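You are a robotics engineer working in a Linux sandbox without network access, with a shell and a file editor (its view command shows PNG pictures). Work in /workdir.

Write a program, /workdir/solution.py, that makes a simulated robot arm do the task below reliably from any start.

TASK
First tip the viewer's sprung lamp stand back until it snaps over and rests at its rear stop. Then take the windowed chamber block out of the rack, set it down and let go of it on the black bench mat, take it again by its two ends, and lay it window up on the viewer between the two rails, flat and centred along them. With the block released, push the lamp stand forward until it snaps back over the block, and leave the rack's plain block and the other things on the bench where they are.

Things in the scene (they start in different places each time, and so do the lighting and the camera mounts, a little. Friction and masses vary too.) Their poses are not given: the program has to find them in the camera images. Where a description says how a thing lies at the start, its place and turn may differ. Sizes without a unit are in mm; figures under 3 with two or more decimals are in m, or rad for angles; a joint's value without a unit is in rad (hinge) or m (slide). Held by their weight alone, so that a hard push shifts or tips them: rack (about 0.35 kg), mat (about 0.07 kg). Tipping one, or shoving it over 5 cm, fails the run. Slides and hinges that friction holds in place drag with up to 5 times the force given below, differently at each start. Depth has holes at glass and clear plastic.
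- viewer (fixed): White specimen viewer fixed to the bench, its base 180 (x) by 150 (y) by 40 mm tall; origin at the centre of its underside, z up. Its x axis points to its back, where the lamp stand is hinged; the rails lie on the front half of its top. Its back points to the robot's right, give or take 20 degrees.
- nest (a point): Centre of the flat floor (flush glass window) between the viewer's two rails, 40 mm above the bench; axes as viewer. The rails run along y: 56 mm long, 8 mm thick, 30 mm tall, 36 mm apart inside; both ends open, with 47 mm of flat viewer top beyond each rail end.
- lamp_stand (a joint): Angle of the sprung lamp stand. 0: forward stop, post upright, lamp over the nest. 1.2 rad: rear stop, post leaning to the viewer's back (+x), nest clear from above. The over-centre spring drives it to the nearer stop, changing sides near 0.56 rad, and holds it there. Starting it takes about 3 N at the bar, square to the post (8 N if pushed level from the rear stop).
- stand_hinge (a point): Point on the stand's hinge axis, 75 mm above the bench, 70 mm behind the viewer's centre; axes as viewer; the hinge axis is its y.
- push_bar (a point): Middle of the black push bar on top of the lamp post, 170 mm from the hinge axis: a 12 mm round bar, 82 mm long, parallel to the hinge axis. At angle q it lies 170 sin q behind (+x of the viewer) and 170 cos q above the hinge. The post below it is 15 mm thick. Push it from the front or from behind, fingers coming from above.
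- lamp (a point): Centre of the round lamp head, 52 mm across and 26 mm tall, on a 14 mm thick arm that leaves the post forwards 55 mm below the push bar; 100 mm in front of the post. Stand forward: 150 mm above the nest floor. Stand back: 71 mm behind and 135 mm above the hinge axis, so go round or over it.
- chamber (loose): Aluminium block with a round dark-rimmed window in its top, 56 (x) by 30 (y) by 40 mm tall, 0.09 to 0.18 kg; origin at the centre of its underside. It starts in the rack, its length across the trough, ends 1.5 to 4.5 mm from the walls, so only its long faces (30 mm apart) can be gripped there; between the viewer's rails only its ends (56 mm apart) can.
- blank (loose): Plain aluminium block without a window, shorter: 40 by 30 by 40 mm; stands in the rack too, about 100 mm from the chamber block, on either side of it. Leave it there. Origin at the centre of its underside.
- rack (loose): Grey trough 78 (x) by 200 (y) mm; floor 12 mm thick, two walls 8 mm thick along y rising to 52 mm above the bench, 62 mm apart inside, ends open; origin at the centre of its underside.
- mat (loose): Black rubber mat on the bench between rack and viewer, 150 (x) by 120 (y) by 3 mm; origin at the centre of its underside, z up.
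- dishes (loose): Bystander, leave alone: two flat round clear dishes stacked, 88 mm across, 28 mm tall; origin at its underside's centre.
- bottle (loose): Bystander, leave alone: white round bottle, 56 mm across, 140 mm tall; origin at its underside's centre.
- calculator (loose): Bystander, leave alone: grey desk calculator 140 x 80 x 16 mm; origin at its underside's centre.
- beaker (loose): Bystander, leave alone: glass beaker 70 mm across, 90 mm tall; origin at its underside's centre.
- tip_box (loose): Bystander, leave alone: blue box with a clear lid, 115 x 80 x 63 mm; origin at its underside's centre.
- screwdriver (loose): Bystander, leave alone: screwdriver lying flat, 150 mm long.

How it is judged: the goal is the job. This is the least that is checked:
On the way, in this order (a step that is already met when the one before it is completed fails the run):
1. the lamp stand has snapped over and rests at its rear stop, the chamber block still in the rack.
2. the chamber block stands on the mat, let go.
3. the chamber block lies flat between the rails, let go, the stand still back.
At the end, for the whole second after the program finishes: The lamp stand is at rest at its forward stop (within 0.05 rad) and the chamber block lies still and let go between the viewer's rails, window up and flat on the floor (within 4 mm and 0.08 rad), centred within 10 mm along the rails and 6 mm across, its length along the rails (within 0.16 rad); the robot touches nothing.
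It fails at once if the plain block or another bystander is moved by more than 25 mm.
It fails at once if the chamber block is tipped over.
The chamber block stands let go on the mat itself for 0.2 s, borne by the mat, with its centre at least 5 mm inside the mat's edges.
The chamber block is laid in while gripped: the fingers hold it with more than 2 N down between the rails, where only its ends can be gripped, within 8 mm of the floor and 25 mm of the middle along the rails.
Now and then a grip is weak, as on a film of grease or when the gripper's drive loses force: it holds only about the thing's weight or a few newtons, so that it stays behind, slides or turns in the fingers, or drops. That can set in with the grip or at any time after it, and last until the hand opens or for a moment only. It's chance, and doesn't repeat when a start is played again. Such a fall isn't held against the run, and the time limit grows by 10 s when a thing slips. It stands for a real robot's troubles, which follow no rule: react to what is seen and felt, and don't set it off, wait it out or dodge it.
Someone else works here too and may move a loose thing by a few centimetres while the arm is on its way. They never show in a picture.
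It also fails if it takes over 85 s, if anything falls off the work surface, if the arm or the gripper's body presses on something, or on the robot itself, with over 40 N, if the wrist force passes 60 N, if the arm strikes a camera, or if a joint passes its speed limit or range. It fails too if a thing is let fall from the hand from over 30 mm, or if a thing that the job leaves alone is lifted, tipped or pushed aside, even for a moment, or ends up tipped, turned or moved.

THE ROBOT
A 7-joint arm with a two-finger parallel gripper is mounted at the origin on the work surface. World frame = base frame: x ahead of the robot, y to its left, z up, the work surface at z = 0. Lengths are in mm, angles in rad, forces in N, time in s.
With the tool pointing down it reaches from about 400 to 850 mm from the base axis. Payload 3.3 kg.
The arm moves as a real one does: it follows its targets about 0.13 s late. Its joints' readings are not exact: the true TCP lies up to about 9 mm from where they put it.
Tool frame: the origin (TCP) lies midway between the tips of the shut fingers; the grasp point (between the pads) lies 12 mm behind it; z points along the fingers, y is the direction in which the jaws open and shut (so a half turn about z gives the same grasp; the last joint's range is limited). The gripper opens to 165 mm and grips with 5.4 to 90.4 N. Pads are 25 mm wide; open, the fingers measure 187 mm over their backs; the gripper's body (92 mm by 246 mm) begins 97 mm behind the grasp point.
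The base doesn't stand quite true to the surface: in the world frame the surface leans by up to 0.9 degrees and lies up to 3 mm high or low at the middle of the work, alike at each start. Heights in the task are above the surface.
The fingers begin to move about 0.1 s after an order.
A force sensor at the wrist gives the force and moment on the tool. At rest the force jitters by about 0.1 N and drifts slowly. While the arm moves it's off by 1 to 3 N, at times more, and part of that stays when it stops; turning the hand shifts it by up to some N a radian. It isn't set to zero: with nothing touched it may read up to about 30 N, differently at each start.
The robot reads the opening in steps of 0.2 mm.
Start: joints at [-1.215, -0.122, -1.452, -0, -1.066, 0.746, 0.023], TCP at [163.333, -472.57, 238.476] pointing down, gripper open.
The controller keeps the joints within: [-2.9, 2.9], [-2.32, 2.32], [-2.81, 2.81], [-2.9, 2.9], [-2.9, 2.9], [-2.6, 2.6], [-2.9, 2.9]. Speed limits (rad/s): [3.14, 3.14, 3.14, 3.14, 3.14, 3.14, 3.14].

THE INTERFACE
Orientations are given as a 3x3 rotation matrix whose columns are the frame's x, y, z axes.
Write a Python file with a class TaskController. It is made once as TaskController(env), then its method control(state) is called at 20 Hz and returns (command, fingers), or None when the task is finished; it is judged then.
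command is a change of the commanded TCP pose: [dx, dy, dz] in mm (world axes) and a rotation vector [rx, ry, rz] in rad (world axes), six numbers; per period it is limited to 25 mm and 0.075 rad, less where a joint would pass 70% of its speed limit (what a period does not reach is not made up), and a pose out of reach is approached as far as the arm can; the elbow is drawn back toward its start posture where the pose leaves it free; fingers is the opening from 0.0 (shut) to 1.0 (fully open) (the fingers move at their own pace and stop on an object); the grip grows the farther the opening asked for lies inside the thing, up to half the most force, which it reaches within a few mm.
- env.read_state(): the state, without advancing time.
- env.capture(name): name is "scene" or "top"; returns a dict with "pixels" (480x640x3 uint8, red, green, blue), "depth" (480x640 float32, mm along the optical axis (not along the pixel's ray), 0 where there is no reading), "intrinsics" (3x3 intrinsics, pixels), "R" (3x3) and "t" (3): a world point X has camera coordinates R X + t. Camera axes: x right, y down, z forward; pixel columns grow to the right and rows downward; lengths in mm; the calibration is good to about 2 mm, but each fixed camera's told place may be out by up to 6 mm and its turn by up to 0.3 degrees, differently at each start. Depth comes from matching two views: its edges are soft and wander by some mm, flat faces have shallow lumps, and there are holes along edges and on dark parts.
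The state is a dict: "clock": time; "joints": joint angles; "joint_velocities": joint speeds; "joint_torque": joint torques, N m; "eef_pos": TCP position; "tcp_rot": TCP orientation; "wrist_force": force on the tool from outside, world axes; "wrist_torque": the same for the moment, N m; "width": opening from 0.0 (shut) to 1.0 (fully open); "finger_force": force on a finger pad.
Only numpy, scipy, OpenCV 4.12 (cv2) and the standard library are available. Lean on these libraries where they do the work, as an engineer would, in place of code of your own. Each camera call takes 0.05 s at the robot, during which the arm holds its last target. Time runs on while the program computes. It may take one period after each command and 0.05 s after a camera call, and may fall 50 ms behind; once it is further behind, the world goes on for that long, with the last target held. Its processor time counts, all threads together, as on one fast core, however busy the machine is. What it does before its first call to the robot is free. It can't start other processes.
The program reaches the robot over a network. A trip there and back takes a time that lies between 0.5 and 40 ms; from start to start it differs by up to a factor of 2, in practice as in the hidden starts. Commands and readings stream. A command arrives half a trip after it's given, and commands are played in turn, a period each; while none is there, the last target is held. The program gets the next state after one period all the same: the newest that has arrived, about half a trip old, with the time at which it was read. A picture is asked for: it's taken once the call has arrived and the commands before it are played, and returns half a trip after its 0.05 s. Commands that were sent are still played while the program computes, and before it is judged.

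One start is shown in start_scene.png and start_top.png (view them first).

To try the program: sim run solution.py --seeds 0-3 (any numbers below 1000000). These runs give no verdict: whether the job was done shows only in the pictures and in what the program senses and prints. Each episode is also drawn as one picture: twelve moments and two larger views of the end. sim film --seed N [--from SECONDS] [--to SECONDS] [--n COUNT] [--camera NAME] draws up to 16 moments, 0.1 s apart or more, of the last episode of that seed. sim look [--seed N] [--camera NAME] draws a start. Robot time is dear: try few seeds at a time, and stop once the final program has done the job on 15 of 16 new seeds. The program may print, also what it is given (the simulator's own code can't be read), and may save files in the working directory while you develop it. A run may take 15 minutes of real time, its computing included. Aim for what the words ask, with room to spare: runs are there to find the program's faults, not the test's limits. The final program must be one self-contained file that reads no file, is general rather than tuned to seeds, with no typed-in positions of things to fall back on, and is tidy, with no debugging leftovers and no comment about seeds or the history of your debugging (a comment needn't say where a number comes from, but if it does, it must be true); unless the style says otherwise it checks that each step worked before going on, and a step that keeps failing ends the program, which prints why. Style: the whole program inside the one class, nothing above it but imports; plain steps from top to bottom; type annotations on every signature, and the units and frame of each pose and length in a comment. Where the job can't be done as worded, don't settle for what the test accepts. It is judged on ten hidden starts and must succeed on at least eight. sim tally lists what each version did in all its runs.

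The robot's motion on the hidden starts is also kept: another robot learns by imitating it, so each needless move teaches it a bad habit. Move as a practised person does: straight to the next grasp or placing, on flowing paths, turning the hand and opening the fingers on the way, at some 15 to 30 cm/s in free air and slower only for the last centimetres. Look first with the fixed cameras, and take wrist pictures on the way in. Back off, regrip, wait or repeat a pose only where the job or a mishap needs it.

View /workdir/start_scene.png

View /workdir/start_top.png

```bash
cd /workdir; ls -la; sim --help; sim run --help; sim look --help; sim film --help; nproc; python3 -c "import numpy, scipy, cv2; print(numpy.__version__, scipy.__version__, cv2.__version__)"; python3 -c "import matplotlib"
```

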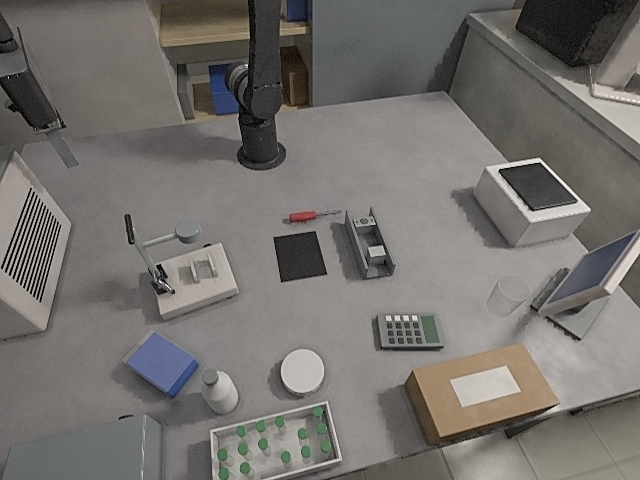

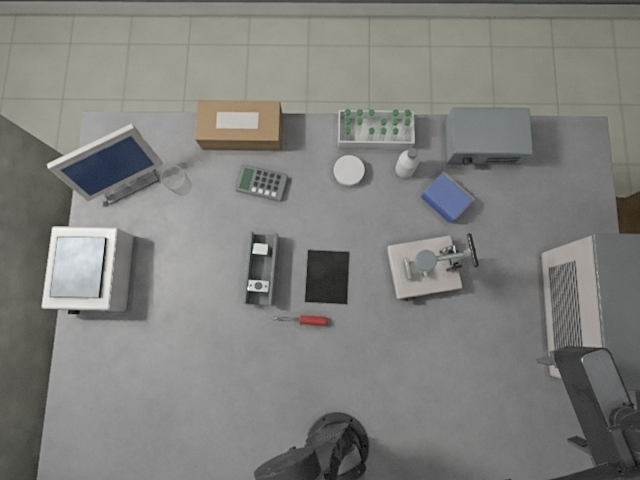

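```text
total 800
drwxr-xr-x  3 agent agent   4096 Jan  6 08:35 .
drwxr-xr-x 23 root  root    4096 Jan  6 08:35 ..
drwxr-xr-x  2 agent agent   4096 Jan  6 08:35 pics
-rw-r--r--  1 agent agent 449060 Jan  1  1970 start_scene.png
-rw-r--r--  1 agent agent 354343 Jan  1  1970 start_top.png
usage: sim [-h] {run,look,film,tally} ...

positional arguments:
  {run,look,film,tally}

options:
  -h, --help            show this help message and exit
usage: sim run [-h] [--seeds SEEDS] [--film] program

positional arguments:
  program

options:
  -h, --help     show this help message and exit
  --seeds SEEDS
  --film
usage: sim look [-h] [--seed SEED] [--camera CAMERA]

options:
  -h, --help       show this help message and exit
  --seed SEED
  --camera CAMERA
usage: sim film [-h] [--seed SEED] [--from START] [--to STOP] [--n N]
                [--camera CAMERA]

options:
  -h, --help       show this help message and exit
  --seed SEED
  --from START
  --to STOP
  --n N
  --camera CAMERA
4
2.3.5 1.16.1 4.12.0
Traceback (most recent call last):
  File "<string>", line 1, in <module>
    import matplotlib
ModuleNotFoundError: No module named 'matplotlib'
```

```bash
cd /workdir; mkdir -p dev data; cat > dev/probe.py <<'E'
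import numpy as np, pickle, time, os
class TaskController:
    def __init__(s, env):
        s.env=env
        st=env.read_state()
        caps=[{n:env.capture(n) for n in ("scene","top")} for _ in range(3)]
        k=len(os.listdir('data'))
        pickle.dump((st,caps),open('data/c%03d.pkl'%k,'wb'))
        print(k,st)
        for n in caps[0]:
            c=caps[0][n]; print(n,c['intrinsics'],c['R'],c['t'],-c['R'].T@c['t'], list(c))
    def control(s,state):
        return None
E
sim run dev/probe.py --seeds 0-0; ls data pics; sim tally
```

```text
seed 0: ran (1.62 s)
  peaks (forces smoothed over 0.04 s; joint_speed as a share of its limit): {'wrist_N': 0.12, 'joint_speed': 0.0}
  printed:
    0 {'clock': 0.0, 'joints': array([-1.21305972, -0.12012281, -1.45443953,  0.00173146, -1.06717075,
            0.7483872 ,  0.02179333]), 'joint_velocities': array([-0.00354143, -0.0011705 , -0.00412354,  0.0002421 ,  0.00107293,
            0.00645172,  0.00070583]), 'joint_torque': array([-2.78938344e-02, -2.23733128e+01,  2.65792747e+01, -1.15223745e+00,
            2.61098740e+00, -7.64945407e-02,  1.57496727e-02]), 'eef_pos': array([ 164.09789377, -469.74133433,  235.90136555]), 'tcp_rot': array([[-0.33004387,  0.94396466, -0.00132657],
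           [ 0.94392896,  0.33004312,  0.00834613],
           [ 0.00831628,  0.0015024 , -0.99996429]]), 'wrist_force': array([  4.02421422,   7.66553925, -12.83537623]), 'wrist_torque': array([ 0.26977245, -0.25985677, -0.07235324]), 'finger_force': 0.0, 'width': 0.9996913580246913}
    scene [[365.74270633   0.         313.4383307 ]
     [  0.         365.74270633 238.1515552 ]
     [  0.           0.           1.        ]] [[ 0.20606154  0.97850351  0.00833826]
     [ 0.75984579 -0.15463393 -0.63144495]
     [-0.61658172  0.13645231 -0.77537588]] [-151.84609015 -284.13753227 1262.73019362] [1025.76669828  -67.65781855  800.93945747] ['pixels', 'depth', 'intrinsics', 'R', 't']
    top [[459.93472932   0.         320.15929698]
     [  0.         459.93472932 238.99004005]
     [  0.           0.           1.        ]] [[-7.29888439e-03 -9.99972978e-01 -8.77490752e-04]
     [-9.82621789e-01  7.33499280e-03 -1.85474033e-01]
     [ 1.85475457e-01 -4.91511989e-04 -9.82648774e-01]] [  35.28140948  545.39523916 1202.95962396] [ 313.0552747    31.87125503 1283.27441325] ['pixels', 'depth', 'intrinsics', 'R', 't']
1 run
data:
c000.pkl

pics:
version 1, dev/probe.py: 1 runs, on seeds 0; peak wrist force 0 N, highest fall 0 mm, largest shift of a thing to be left alone 0 mm
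The program as it stands hasn't run.
```

```bash
cd /workdir; sed -i '/print/d;/for n in caps\[0\]/d' dev/probe.py; sim run dev/probe.py --seeds 1-7 | grep -v peaks; cat > dev/v.py <<'E'
import pickle,numpy as np,cv2,sys
def cloud(c):
    K=c['intrinsics'];d=c['depth'];v,u=np.mgrid[:480,:640]
    P=np.stack([(u-K[0,2])/K[0,0]*d,(v-K[1,2])/K[1,1]*d,d],-1)
    W=(P-c['t'])@c['R']; W[d<=0]=np.nan
    return W
if __name__=="__main__":
    st,caps=pickle.load(open('data/c%03d.pkl'%int(sys.argv[1]),'rb'))
    rows=[]
    for n,(x0,y0) in (('top',(210,190)),('scene',(110,170))):
        c=caps[0][n];W=cloud(c)
        z=cv2.applyColorMap(np.clip((np.nan_to_num(W[...,2])+10)*3,0,255).astype('u1'),cv2.COLORMAP_TURBO);z[c['depth']<=0]=0
        for im in (c['pixels'][...,::-1],z):
            rows.append(cv2.resize(im[y0:y0+150,x0:x0+310],None,fx=3,fy=3,interpolation=cv2.INTER_NEAREST))
        print(n,np.nanstd(W[...,2]-cloud(caps[1][n])[...,2]), np.nanmedian(abs(W[...,2]-cloud(caps[1][n])[...,2])))
    cv2.imwrite('dev/o.png',np.hstack([np.vstack(rows[:2]),np.vstack(rows[2:])]))
E
python3 dev/v.py 0
python3 - <<'E'
import pickle,numpy as np,cv2
ims=[]
for k in range(8):
    st,caps=pickle.load(open('data/c%03d.pkl'%k,'rb'))
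    ims.append(caps[0]['top']['pixels'][80:400,:,::-1])
    for n in caps[0]:
        c=caps[0][n];print(k,n,(-c['R'].T@c['t']).round(), c['intrinsics'][0,0].round())
cv2.imwrite('dev/all.png',np.vstack([np.hstack(ims[i:i+2]) for i in range(0,8,2)]))
E
```

View /workdir/dev/o.png

View /workdir/dev/all.png

```text
seed 1: ran (1.62 s)
seed 2: ran (1.62 s)
seed 3: ran (1.62 s)
seed 4: ran (1.62 s)
seed 5: ran (1.62 s)
seed 6: ran (1.62 s)
seed 7: ran (1.62 s)
7 run
top 6.5684166996090125 3.2340909224310117
scene 3.261335349763627 1.6298213103989738
0 scene [1026.  -68.  801.] 366.0
0 top [ 313.   32. 1283.] 460.0
1 scene [1045.  -61.  787.] 366.0
1 top [ 307.   59. 1310.] 460.0
2 scene [1044.  -77.  788.] 366.0
2 top [ 320.   43. 1311.] 460.0
3 scene [1029.  -89.  763.] 366.0
3 top [ 295.   42. 1304.] 460.0
4 scene [1042.  -52.  788.] 366.0
4 top [ 296.   29. 1308.] 460.0
5 scene [1032.  -80.  787.] 366.0
5 top [ 305.   54. 1295.] 460.0
6 scene [1020.  -85.  762.] 366.0
6 top [ 292.   33. 1288.] 460.0
7 scene [1027.  -73.  793.] 366.0
7 top [ 333.   28. 1298.] 460.0
```

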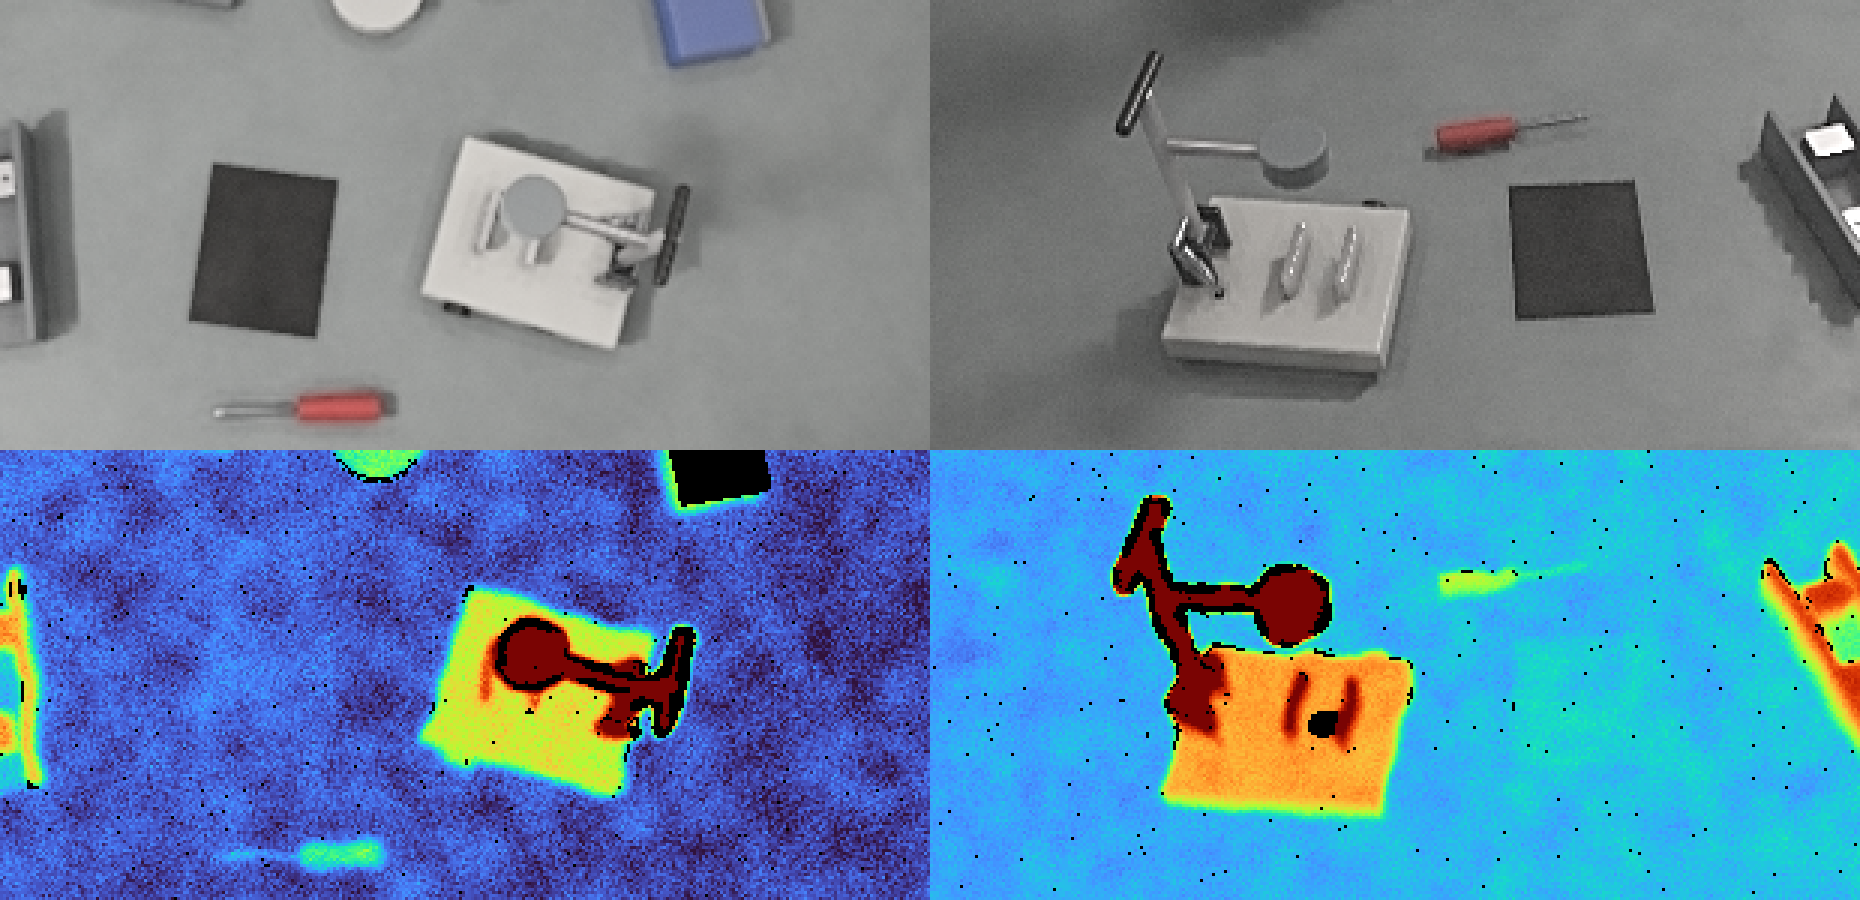

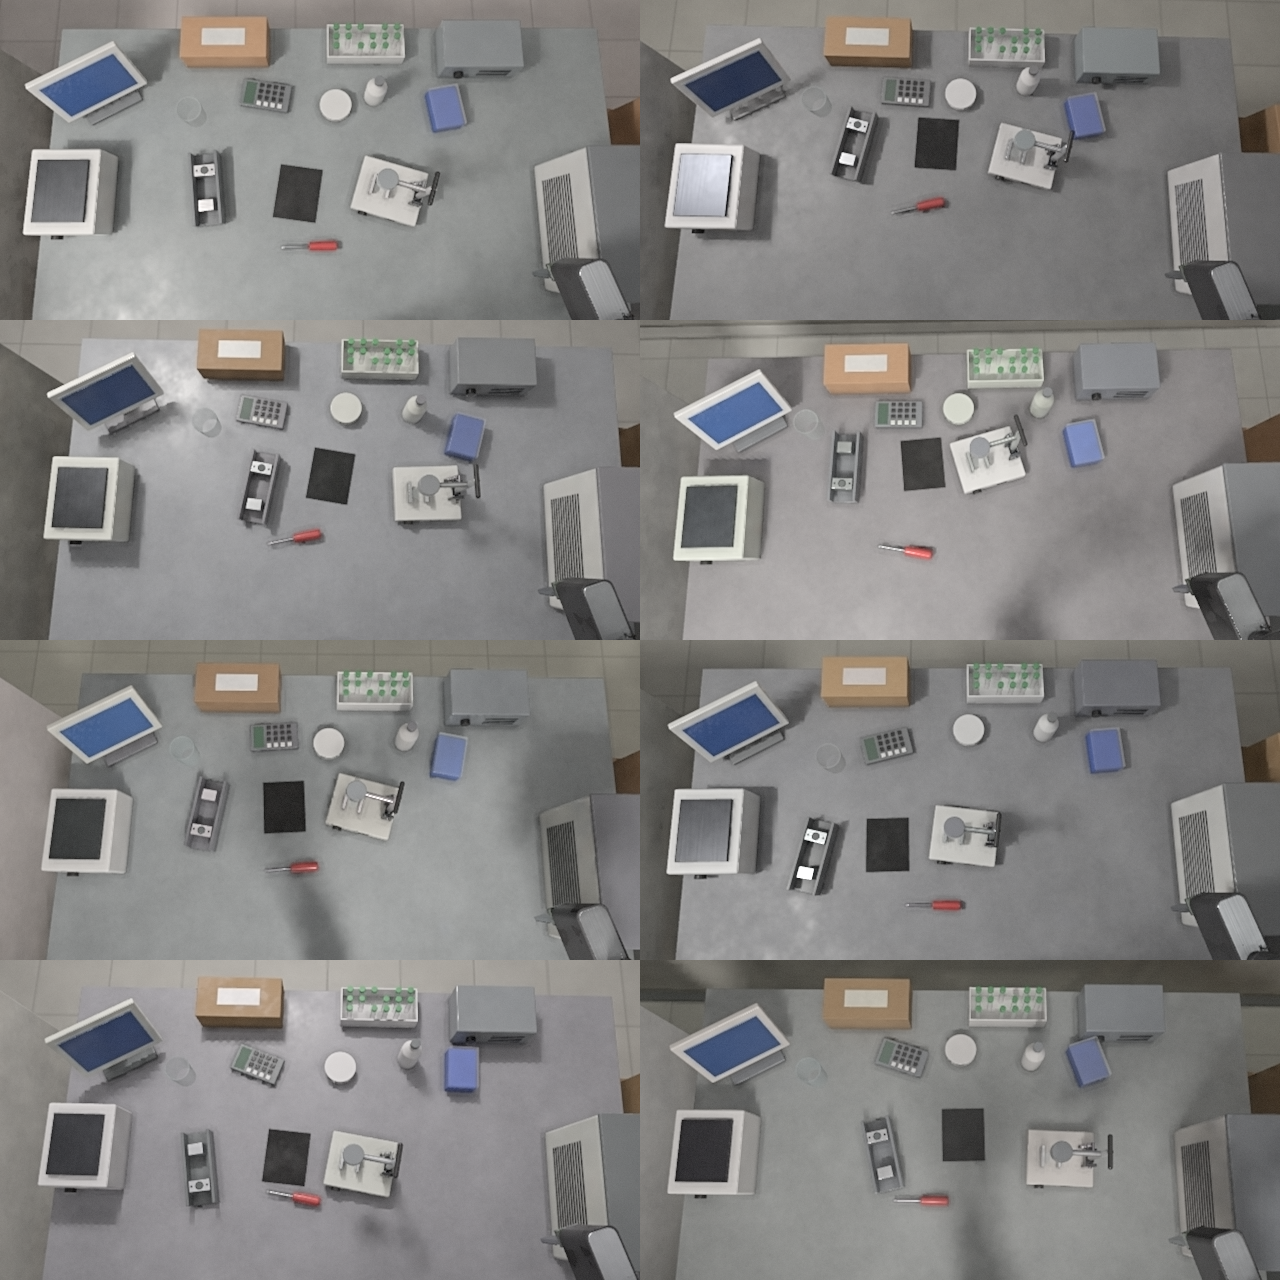

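```bash
cd /workdir; cat > dev/pl.py <<'E'
import pickle,numpy as np,cv2,sys
sys.path.insert(0,'dev')
from v import cloud
ims=[]
for k in range(8):
    st,caps=pickle.load(open('data/c%03d.pkl'%k,'rb'))
    row=[]
    for n in ('top','scene'):
        for i in range(2):
            c=caps[i][n];W=cloud(c);P=W.reshape(-1,3)
            P=P[(P[:,0]>250)&(P[:,0]<850)&(abs(P[:,1])<450)&(abs(P[:,2])<35)]
            A=np.c_[P[:,0]-600,P[:,1],np.ones(len(P))];m=np.ones(len(P),bool)
            for t in (15,10,8,7):
                p=np.linalg.lstsq(A[m],P[m,2],rcond=None)[0];r=P[:,2]-A@p;m=abs(r)<t
            print(k,n,np.degrees(p[:2]).round(2),p[2].round(1),r[m].std().round(1),end=' | ')
        # ortho at h=40
        xs=np.arange(820,380,-1.);ys=np.arange(450,-450,-1.)
        X,Y=np.meshgrid(xs,ys,indexing='ij');Q=np.stack([X,Y,X*0+45],-1)@c['R'].T+c['t'];uv=Q@c['intrinsics'].T;uv=(uv[...,:2]/uv[...,2:]).astype('f4')
        row.append(cv2.remap(c['pixels'][...,::-1],uv[...,0],uv[...,1],cv2.INTER_CUBIC))
    print()
    ims.append(np.hstack(row))
cv2.imwrite('dev/o.png',np.vstack(ims[:4]))
E
python3 dev/pl.py; sim look --seed 3 --camera wrist; sim look --seed 3; ls pics
```

View /workdir/dev/o.png

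```text
0 top [0.26 0.26] -1.1 3.0 | 0 top [0.2  0.23] -1.3 3.0 | 0 scene [0.03 0.38] 11.4 2.1 | 0 scene [0.01 0.38] 11.5 2.0 | 
1 top [0.54 0.18] 9.1 3.0 | 1 top [0.54 0.15] 9.1 3.0 | 1 scene [0.34 0.48] -3.0 2.1 | 1 scene [0.36 0.49] -3.0 2.1 | 
2 top [ 0.31 -0.05] 8.4 3.0 | 2 top [ 0.26 -0.07] 8.3 3.0 | 2 scene [0.36 0.04] 3.3 2.0 | 2 scene [0.34 0.04] 3.3 2.1 | 
3 top [0.23 0.46] 2.7 3.1 | 3 top [0.25 0.48] 2.7 3.0 | 3 scene [0.41 0.34] 3.0 2.0 | 3 scene [0.38 0.34] 2.9 2.0 | 
4 top [0.18 0.17] -1.8 3.0 | 4 top [0.17 0.14] -1.8 3.0 | 4 scene [0.13 0.27] 4.8 2.1 | 4 scene [0.14 0.26] 4.8 2.1 | 
5 top [0.29 0.22] 5.8 3.0 | 5 top [0.26 0.23] 5.7 3.0 | 5 scene [0.15 0.06] 6.3 2.0 | 5 scene [0.12 0.08] 6.3 2.0 | 
6 top [0.45 0.15] 3.9 3.0 | 6 top [0.44 0.12] 3.9 3.0 | 6 scene [0.08 0.25] 3.5 2.0 | 6 scene [0.11 0.24] 3.4 2.0 | 
7 top [ 0.28 -0.08] 7.7 3.0 | 7 top [ 0.31 -0.06] 7.6 3.0 | 7 scene [0.39 0.18] 2.9 2.0 | 7 scene [0.4  0.17] 3.0 2.0 | 
picture: /workdir/pics/look_2.png
look_2.png
refused: cameras: scene, top
```

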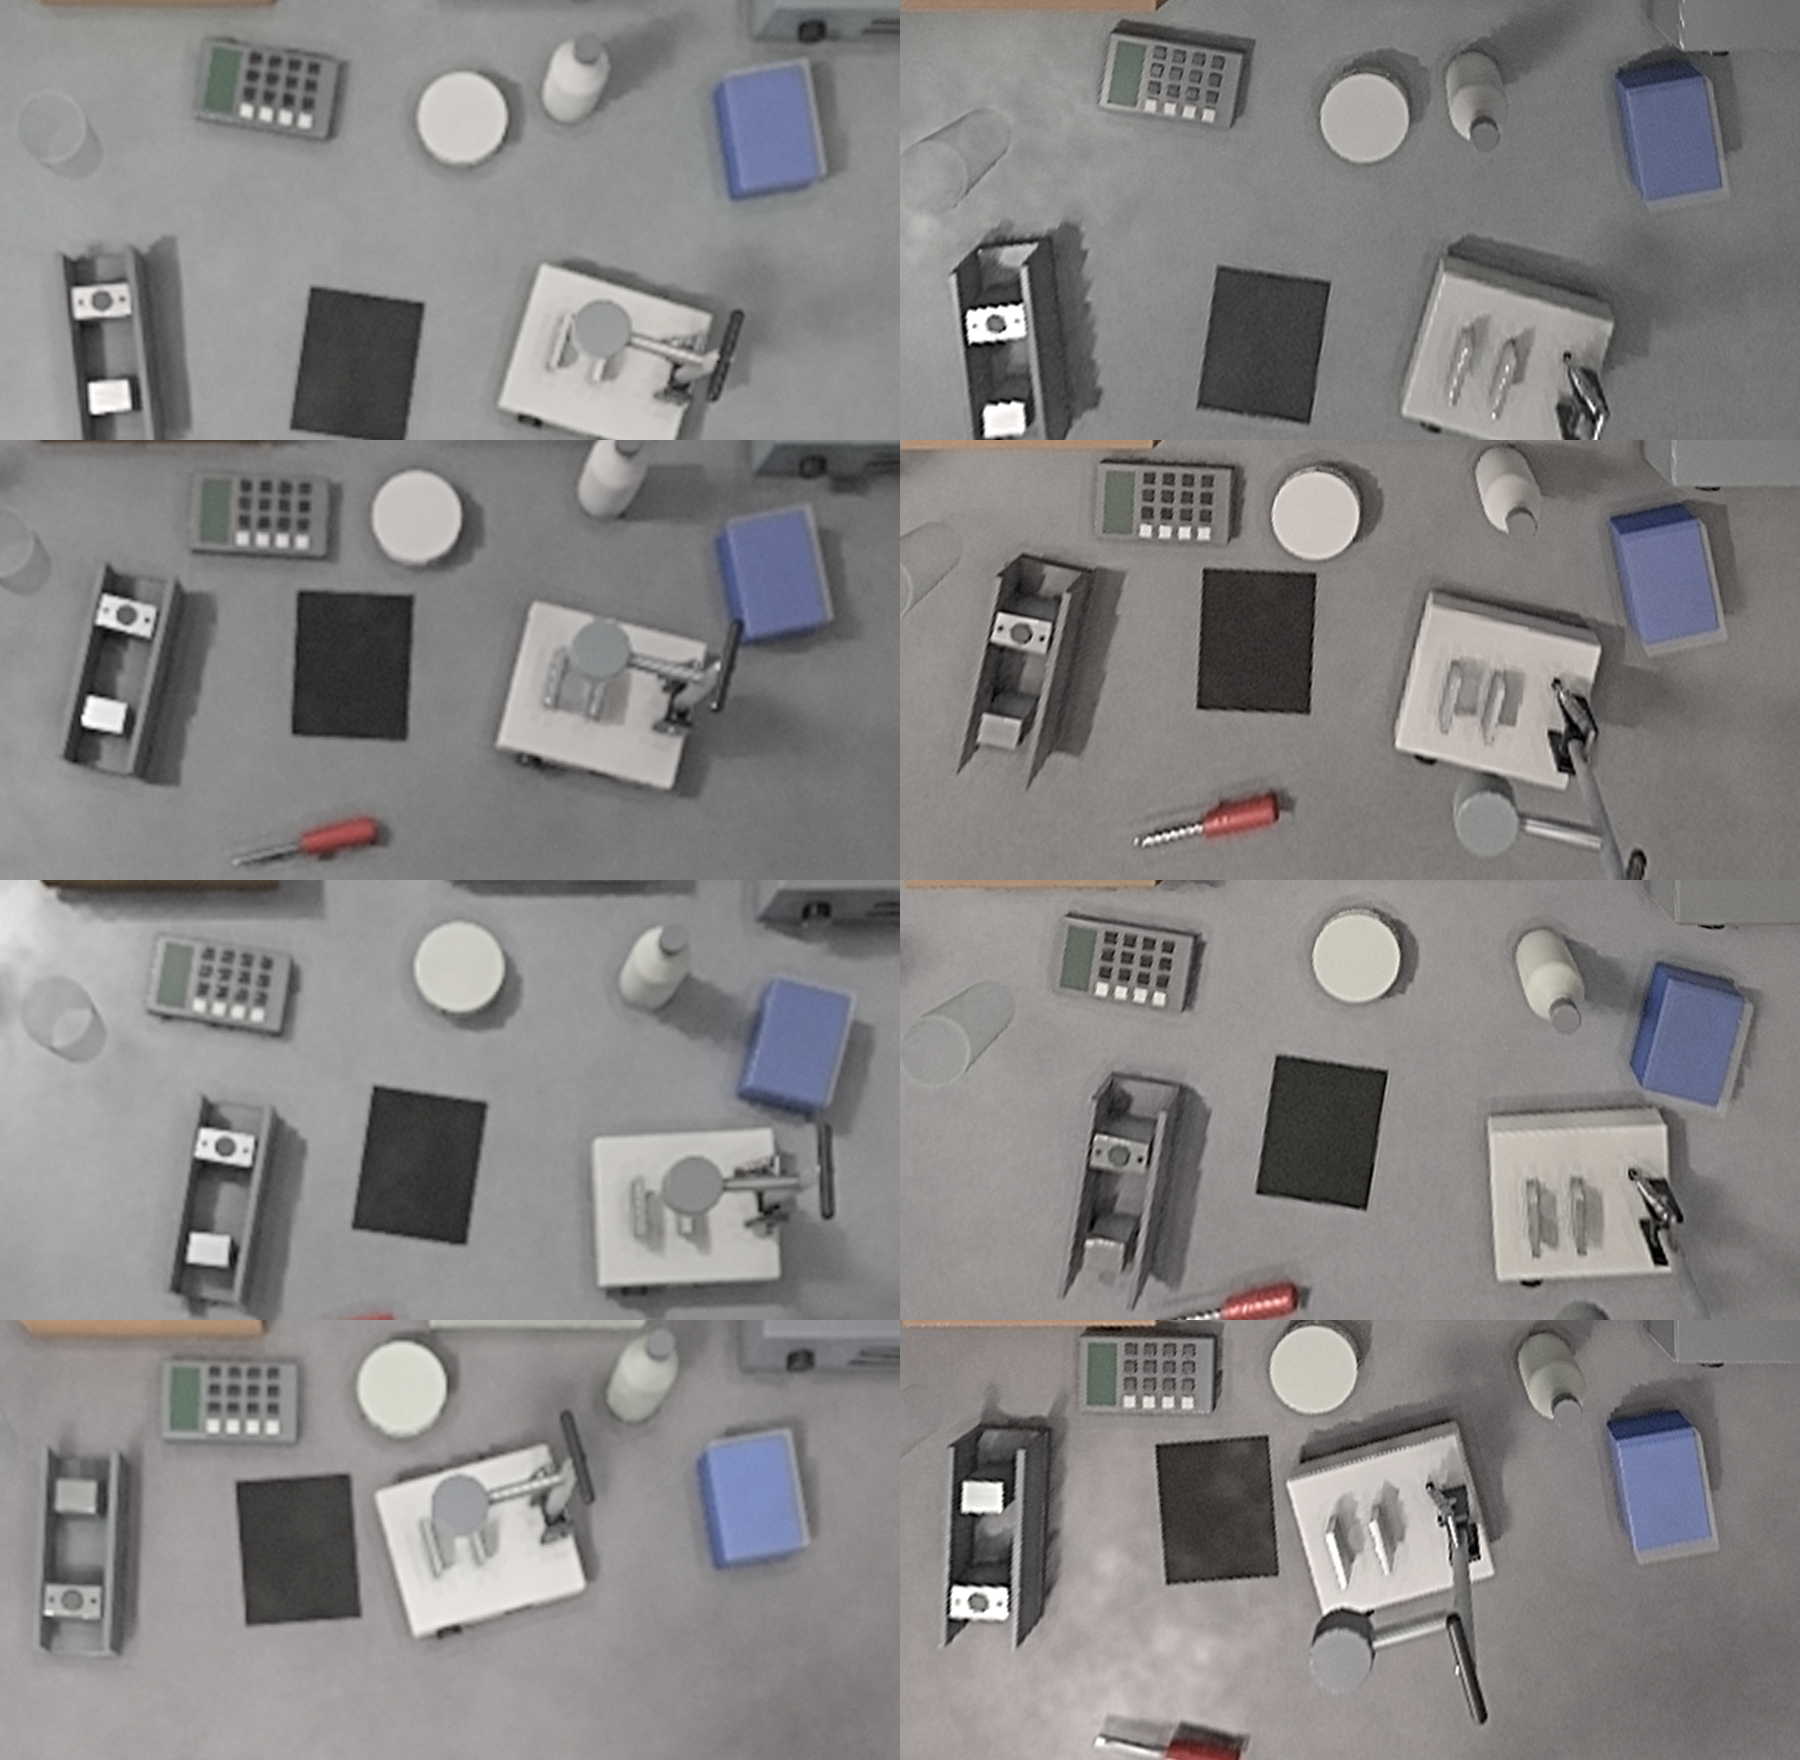

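```bash
cd /workdir; cat > dev/z.py <<'E'
import pickle,numpy as np,cv2,sys
sys.path.insert(0,'dev')
from v import cloud
ims=[]
for k,(x,y) in enumerate([(500,350),(630,325),(600,225),(570,370)]):
    st,caps=pickle.load(open('data/c%03d.pkl'%k,'rb'))
    row=[]
    for n in ('top','scene'):
        c=caps[0][n];W=cloud(c)
        xs=np.arange(x+110,x-110,-.5);ys=np.arange(y+70,y-70,-.5)
        X,Y=np.meshgrid(xs,ys,indexing='ij');Q=np.stack([X,Y,X*0+55],-1)@c['R'].T+c['t'];uv=Q@c['intrinsics'].T;uv=(uv[...,:2]/uv[...,2:]).astype('f4')
        row.append(cv2.remap(c['pixels'][...,::-1],uv[...,0],uv[...,1],cv2.INTER_CUBIC))
        z=cv2.applyColorMap(np.clip((np.nan_to_num(W[...,2])+10)*3,0,255).astype('u1'),cv2.COLORMAP_TURBO);z[c['depth']<=0]=0
        row.append(cv2.remap(z,uv[...,0],uv[...,1],cv2.INTER_NEAREST))
    ims.append(np.hstack(row))
cv2.imwrite('dev/o.png',np.vstack([np.hstack(ims[:2]),np.hstack(ims[2:])]))
E
python3 dev/z.py
```

View /workdir/dev/o.png

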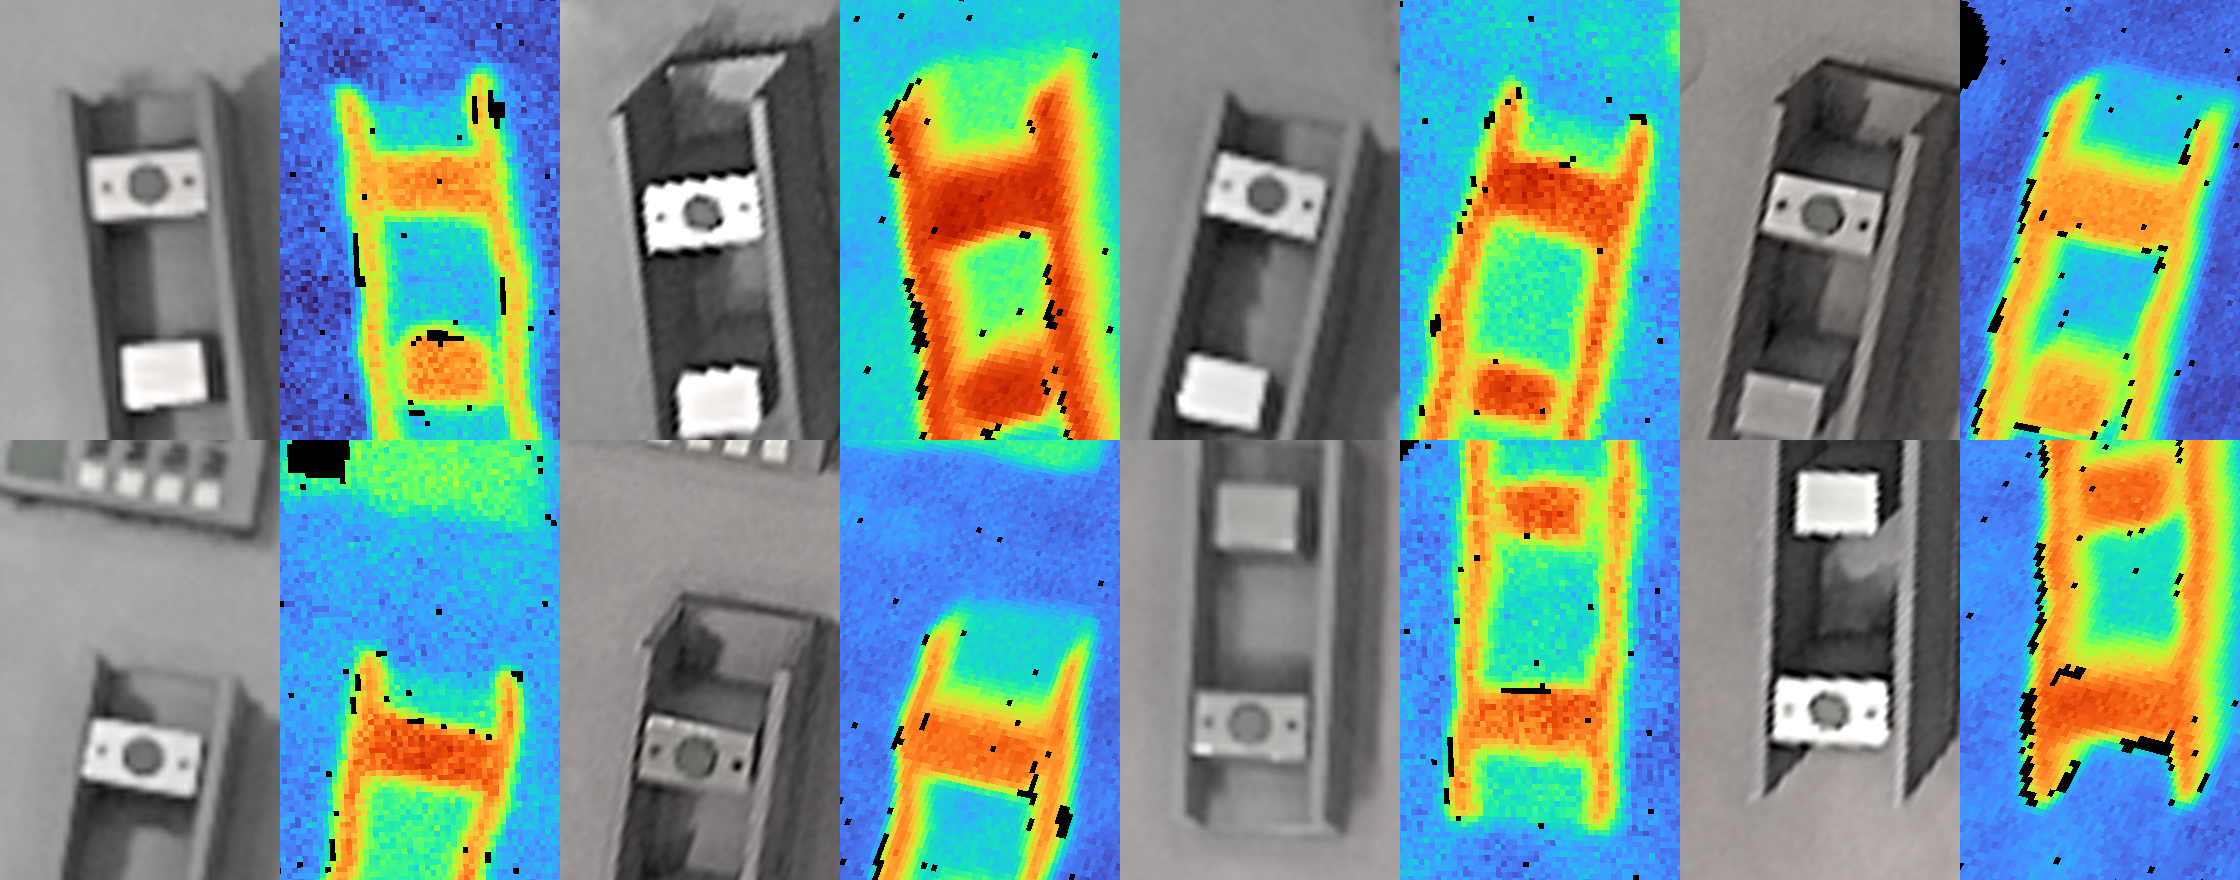

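```bash
cd /workdir; cat > dev/per.py <<'E'
import numpy as np, cv2, time
from scipy import ndimage, optimize
from scipy.spatial.transform import Rotation
class Per:
    AREA = (np.array([580.,40.,0.]), (520,1000))
    def __init__(s): s.mount={}; s.plane={}
    @staticmethod
    def turn(a): return np.array([[np.cos(a),-np.sin(a)],[np.sin(a),np.cos(a)]])
    def prep(s,name,c):
        K=c['intrinsics'];d=c['depth']
        if name not in s.mount:
            v,u=np.mgrid[:480,:640]
            rays=np.stack([u,v,np.ones_like(u)],-1)@np.linalg.inv(K).T
            P=((rays*d[...,None])[::3,::3].reshape(-1,3)-c['t'])@c['R']
            P=P[(abs(P[:,0]-580)<300)&(abs(P[:,1]-40)<500)&(abs(P[:,2])<30)]
            A=np.c_[P[:,:2]-(580,40),np.ones(len(P))];p=np.array([0,0,np.median(P[:,2])])
            for t in (12,8,6,6):
                m=abs(P[:,2]-A@p)<t;p=np.linalg.lstsq(A[m],P[m,2],rcond=None)[0]
            L=Rotation.from_rotvec([p[1],-p[0],0]).as_matrix()
            o=np.array([580,40,p[2]])-L@[580,40,0]
            R=c['R']@L;t=c['R']@o+c['t']
            s.mount[name]=dict(P=K@np.c_[R,t],rise=(rays@R[:,2]).astype('f4'),eye=-R.T@t);s.plane[name]=p
        m=s.mount[name]
        h=np.where(d>0,d*m['rise']+np.float32(m['eye'][2]),np.float32(np.nan))
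        return dict(P=m['P'],eye=m['eye'],h=h,grey=cv2.cvtColor(c['pixels'],cv2.COLOR_RGB2GRAY).astype('f4'))
    def patch(s,v,key,pose,z,size,step):
        """rows along pose x, cols along pose y"""
        n=[2*int(a/step/2)+1 for a in size]
        T=s.turn(pose[2])*step
        o=pose[:2]-T@[(n[0]-1)/2,(n[1]-1)/2]
        H=v['P']@np.array([[T[0,1],T[0,0],o[0]],[T[1,1],T[1,0],o[1]],[0,0,z],[0,0,1]])
        return cv2.warpPerspective(v[key],H,(n[1],n[0]),flags=(cv2.INTER_LINEAR if key=='grey' else cv2.INTER_NEAREST)|cv2.WARP_INVERSE_MAP,borderMode=cv2.BORDER_REPLICATE)
    def grid(s,size,step):
        return np.meshgrid(*[np.arange(-int(a/step/2),int(a/step/2)+1)*step for a in size],indexing='ij')
    def search(s,v,key,z,centre,size,yaws,step,tpl,feat):
        best=(-9,None)
        for a in yaws:
            pose=np.array([*centre[:2],a])
            im=feat(s.patch(v,key,pose,z,size,step)).astype('f4')
            sc=cv2.matchTemplate(im,tpl.astype('f4'),cv2.TM_CCOEFF_NORMED)
            _,top,_,(j,i)=cv2.minMaxLoc(sc)
            if top>best[0]:
                best=(top,np.array([*(pose[:2]+s.turn(a)@((np.array([i,j])-(np.array(sc.shape)-1)/2)*step)),a]))
        return best
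    def sample(s,v,xy,z):
        q=xy@v['P'][:,:2].T+v['P'][:,2]*z+v['P'][:,3]
        uv=(q[...,:2]/q[...,2:]).astype('f4')
        return cv2.remap(v['grey'],uv[...,0],uv[...,1],cv2.INTER_CUBIC)
    def outline(s,v,pose,z,half,sign,reaches=(9,4,3),dbg=False):
        pts,nrm=[],[]
        for ax in (0,1):
            for sg in (-1,1):
                for t in np.arange(-half[1-ax]+5,half[1-ax]-4,2.):
                    p=[0,0];p[ax]=sg*half[ax];p[1-ax]=t;n=[0,0];n[ax]=sg;pts.append(p);nrm.append(n)
        pts,nrm=np.array(pts,float),np.array(nrm,float)
        for reach in reaches:
            off=np.arange(-reach,reach+.01,.25)
            xy=pose[:2]+(pts[:,None]+nrm[:,None]*off[:,None])@s.turn(pose[2]).T
            g=-sign*ndimage.gaussian_filter1d(s.sample(v,xy,z),4,axis=1,order=1,mode='nearest')
            k=g.argmax(1);ok=(g.max(1)>0.6)&(k>0)&(k<len(off)-1)
            A=np.c_[nrm,pts[:,0]*nrm[:,1]-pts[:,1]*nrm[:,0],np.ones(len(pts))][ok]
            r=optimize.least_squares(lambda x:A@x-off[k][ok],np.zeros(4),jac=lambda x:A,loss='cauchy',f_scale=.7,x_scale=[1,1,.02,1])
            pose=np.array([*(pose[:2]+s.turn(pose[2])@r.x[:2]),pose[2]+r.x[2]])
        if dbg:
            res=np.full(len(pts),np.nan);res[ok]=-r.fun+r.x[3]
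            print('   sides',[round(float(np.nanmedian(res[(nrm==n).all(1)])),2) for n in ([-1,0],[1,0],[0,-1],[0,1])],round(np.mean(abs(res-r.x[3])<1),2))
        return pose
    def viewer(s,v):
        x,y=s.grid((220,190),5)
        tpl=(abs(x)<90)&(abs(y)<75)
        sc,p=s.search(v,'h',40,s.AREA[0],(1000,600),-np.pi/2+np.radians(np.arange(-24,25,6)),5,tpl,lambda h:(abs(h-40)<10)+0.7*(~(h<50)))
        return sc,s.outline(v,p,40,(90,75),1,dbg=True)
    def mat(s,v):
        x,y=s.grid((180,150),5)
        tpl=~((abs(x)<75)&(abs(y)<60))
        sc,p=s.search(v,'grey',3,s.AREA[0],(600,700),np.radians(np.arange(-24,25,6)),5,tpl,lambda g:np.minimum(g,np.median(g)))
        return sc,s.outline(v,p,3,(75,60),-1,dbg=True)
    def rack(s,v):
        x,y=s.grid((110,230),4)
        tpl=((abs(abs(x)-35)<5)&(abs(y)<100))*1.+((abs(x)<31)&(abs(y)<100))*0.45
        return s.search(v,'h',52,s.AREA[0],(1000,600),np.pi/2+np.radians(np.arange(-24,25,4)),4,tpl,lambda h:np.clip(np.nan_to_num(h,nan=30),0,52))
    def top(s,size,step):
        x,y=s.grid(size,step);soft=lambda d:1/(1+np.exp(np.clip(d/0.7,-30,30)))
        r=np.hypot(x,y)
        return (soft(abs(x)-28)*soft(abs(y)-15)-0.9*soft(r-10)+0.15*soft(r-7)-0.6*soft(np.hypot(abs(x)-20.5,y)-2.2)).astype('f4')
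    def block(s,v,z,centre,size,yaws):
        sc,p=s.search(v,'grey',z,centre,size,yaws,2,s.top((60,36),2),lambda g:g)
        tpl=s.top((60,36),1)
        im=s.patch(v,'grey',p,z,(80,56),1)
        w=np.array([[1,0,10],[0,1,10]],'f4')
        cc,w=cv2.findTransformECC(tpl,im,w,cv2.MOTION_EUCLIDEAN,(3,30,1e-4),None,3)
        j,i=w@[18,30,1]
        p=np.array([*(p[:2]+s.turn(p[2])@[i-40,j-28]),p[2]-np.arctan2(w[1,0],w[0,0])])
        return (round(sc,2),round(cc,2)),p
if __name__=="__main__":
    import pickle
    np.set_printoptions(precision=1,suppress=True)
    f=lambda p:np.array([p[0],p[1],np.degrees(p[2])])
    for k in range(8):
        st,caps=pickle.load(open('data/c%03d.pkl'%k,'rb'))
        s=Per();out={}
        for n in ('top','scene'):
            t0=time.process_time()
            v=s.prep(n,caps[0][n])
            a=s.viewer(v);b=s.mat(v);c=s.rack(v);d=s.block(v,52,c[1],(130,240),c[1][2]+np.radians([-5,0,5]))
            print(k,n,[(np.round(x[0],2).tolist(),f(x[1])) for x in (a,b,c,d)],round(time.process_time()-t0,2),np.nanmedian(s.patch(v,'h',d[1],52,(50,24),2)))
            out[n]=np.array([f(x[1]) for x in (a,b,d)])
        print('  DIFF',*(out['top']-out['scene']))
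E
OMP_NUM_THREADS=1 python3 dev/per.py
```

```text
   sides [0.51, 0.37, 0.5, 0.5] 0.9
   sides [-0.49, -0.52, -0.28, -0.47] 1.0
0 top [(0.85, array([ 460.9, -156. , -106.8])), (0.93, array([459.3,  95.1,  -8.4])), (0.63, array([468.7, 343.5,  98. ])), ([0.92, 0.95], array([518.2, 347.1,  94.3]))] 0.06 51.14966
   sides [-0.96, 1.9, -1.12, -1.18] 0.74
   sides [-0.26, -0.25, -0.49, -0.5] 0.99
0 scene [(0.82, array([ 457.4, -150.9, -106.7])), (0.91, array([453.8,  92.9,  -8.3])), (0.52, array([473.8, 336.1,  98. ])), ([0.91, 0.94], array([511. , 343. ,  95.7]))] 0.04 51.62085
  DIFF [ 3.5 -5.  -0.1] [ 5.5  2.2 -0. ] [ 7.3  4.1 -1.4]
   sides [-0.0, 0.5, -0.26, -0.24] 0.88
   sides [-0.73, -0.64, -0.53, -0.5] 1.0
1 top [(0.84, array([ 565.3, -150.9, -104. ])), (0.93, array([602.4,  99. ,  -2.6])), (0.62, array([588.2, 328.6,  78. ])), ([0.92, 0.96], array([640.8, 320.7,  76.2]))] 0.04 50.39624
   sides [0.8, 1.69, 0.29, 0.17] 0.67
   sides [0.0, 0.01, -0.0, 0.01] 1.0
1 scene [(0.82, array([ 557.7, -145.9, -104.3])), (0.9, array([593.9, 103.2,  -2.7])), (0.55, array([589. , 332.5,  78. ])), ([0.87, 0.9], array([631.7, 325.8,  77.5]))] 0.04 51.112732
  DIFF [ 7.6 -5.   0.3] [ 8.5 -4.2  0.1] [ 9.1 -5.2 -1.3]
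   sides [0.06, 0.93, -0.52, -0.48] 0.8
   sides [-0.88, -0.75, -0.77, -0.73] 1.0
2 top [(0.85, array([ 492.3, -234.4,  -87.4])), (0.93, array([540.7,  30.3,  -8.6])), (0.64, array([501.5, 228.8,  82. ])), ([0.94, 0.96], array([551.3, 223.3,  80.8]))] 0.04 50.327515
   sides [-0.73, -0.9, -0.49, -0.49] 0.81
   sides [-0.62, -0.51, -0.49, -0.5] 1.0
2 scene [(0.84, array([ 496.4, -231.3,  -87.2])), (0.92, array([543.1,  34.4,  -8.4])), (0.61, array([521.9, 228.2,  78. ])), ([0.73, 0.78], array([553. , 226.7,  79.2]))] 0.04 51.866974
  DIFF [-4.1 -3.  -0.2] [-2.4 -4.1 -0.2] [-1.6 -3.4  1.7]
   sides [0.48, 0.26, 0.51, 0.48] 0.9
   sides [-0.76, -0.74, -0.77, -0.73] 1.0
3 top [(0.84, array([601.3, -30.1, -74.6])), (0.93, array([599.9, 155.4,   4.3])), (0.62, array([586.9, 368.3,  86. ])), ([0.88, 0.91], array([536.9, 375.1,  87.4]))] 0.04 48.17212
   sides [-0.5, -0.06, -0.86, -1.07] 0.65
   sides [-0.75, -0.75, -0.5, -0.49] 1.0
3 scene [(0.84, array([612.3, -40.7, -75. ])), (0.93, array([609.2, 145.2,   4.4])), (0.53, array([606.3, 358.9,  86. ])), ([0.88, 0.93], array([545.7, 364.3,  87.3]))] 0.04 52.55609
  DIFF [-11.   10.6   0.4] [-9.2 10.1 -0.1] [-8.8 10.8  0. ]
   sides [0.33, -0.84, 0.44, 0.3] 0.73
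   sides [-0.63, -0.75, -0.52, -0.48] 1.0
4 top [(0.83, array([ 531. ,  -67.7, -104.7])), (0.92, array([533.4, 157.9,   3.1])), (0.62, array([507.1, 370.4,  78. ])), ([0.92, 0.96], array([456.8, 381. ,  80.9]))] 0.04 51.50061
   sides [-1.39, -1.11, -1.52, -1.48] 0.77
   sides [0.03, -0.01, 0.01, -0.01] 1.0
4 scene [(0.85, array([ 533.2,  -65.1, -103.9])), (0.9, array([533.3, 159.5,   3.6])), (0.55, array([522.7, 367.1,  78. ])), ([0.73, 0.76], array([453.6, 381.9,  79.7]))] 0.04 49.712402
  DIFF [-2.2 -2.6 -0.8] [ 0.1 -1.5 -0.5] [ 3.2 -0.9  1.2]
   sides [-0.75, -0.99, -0.49, -0.5] 0.93
   sides [-0.98, -1.01, -0.78, -0.97] 0.96
5 top [(0.87, array([435.9,  23.7, -97.5])), (0.94, array([417.5, 237.9,   0.8])), (0.4, array([434.6,  68.5,  82. ])), ([0.54, 0.53], array([500.1,  76.5,  82.6]))] 0.04 38.414734
   sides [-0.49, -0.5, -0.28, -0.36] 0.84
   sides [-0.49, -0.51, -0.26, -0.26] 1.0
5 scene [(0.88, array([441.5,  19.5, -97.2])), (0.95, array([420.7, 234.8,   1.1])), (0.45, array([437. , -28.8,  82. ])), ([0.51, 0.5], array([390.9,  -0.3,  84.1]))] 0.04 38.523193
  DIFF [-5.6  4.2 -0.3] [-3.2  3.1 -0.2] [109.1  76.8  -1.5]
   sides [-0.25, -0.01, -0.26, -0.22] 0.96
   sides [-0.99, -1.01, -0.53, -0.47] 1.0
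6 top [(0.82, array([425.9, -55.1, -99.4])), (0.95, array([440.6, 150.7,  -4.8])), (0.57, array([402.6, 382.6,  98. ])), ([0.94, 0.96], array([353.7, 376.1,  99.1]))] 0.04 49.79236
   sides [-0.46, -1.03, 0.22, 0.02] 0.77
   sides [-0.0, -0.01, -0.24, -0.25] 1.0
6 scene [(0.86, array([425.5, -50.8, -99.5])), (0.93, array([440.3, 155.2,  -5. ])), (0.54, array([414.5, 384.3,  98. ])), ([0.81, 0.83], array([353.8, 381.6,  99.6]))] 0.04 51.362274
  DIFF [ 0.4 -4.3  0.1] [ 0.3 -4.5  0.3] [-0.1 -5.5 -0.5]
   sides [-0.54, -0.49, -0.7, -0.74] 0.83
   sides [-0.5, -0.5, -0.53, -0.47] 1.0
7 top [(0.86, array([ 444.8, -242.7,  -92.1])), (0.94, array([510.9,  21.7,   1.9])), (0.57, array([447.9, 239.3, 106. ])), ([0.89, 0.92], array([496.7, 256. , 103.7]))] 0.04 51.99536
   sides [-0.85, -0.65, -0.83, -0.93] 0.75
   sides [0.24, 0.26, -0.0, -0.0] 0.99
7 scene [(0.84, array([ 449.9, -241.5,  -91.8])), (0.88, array([516.2,  24.7,   1.8])), (0.55, array([463. , 244.1, 102. ])), ([0.92, 0.94], array([500.8, 259.9, 102.8]))] 0.04 52.282654
  DIFF [-5.1 -1.2 -0.2] [-5.3 -3.   0. ] [-4.1 -3.9  0.9]
```

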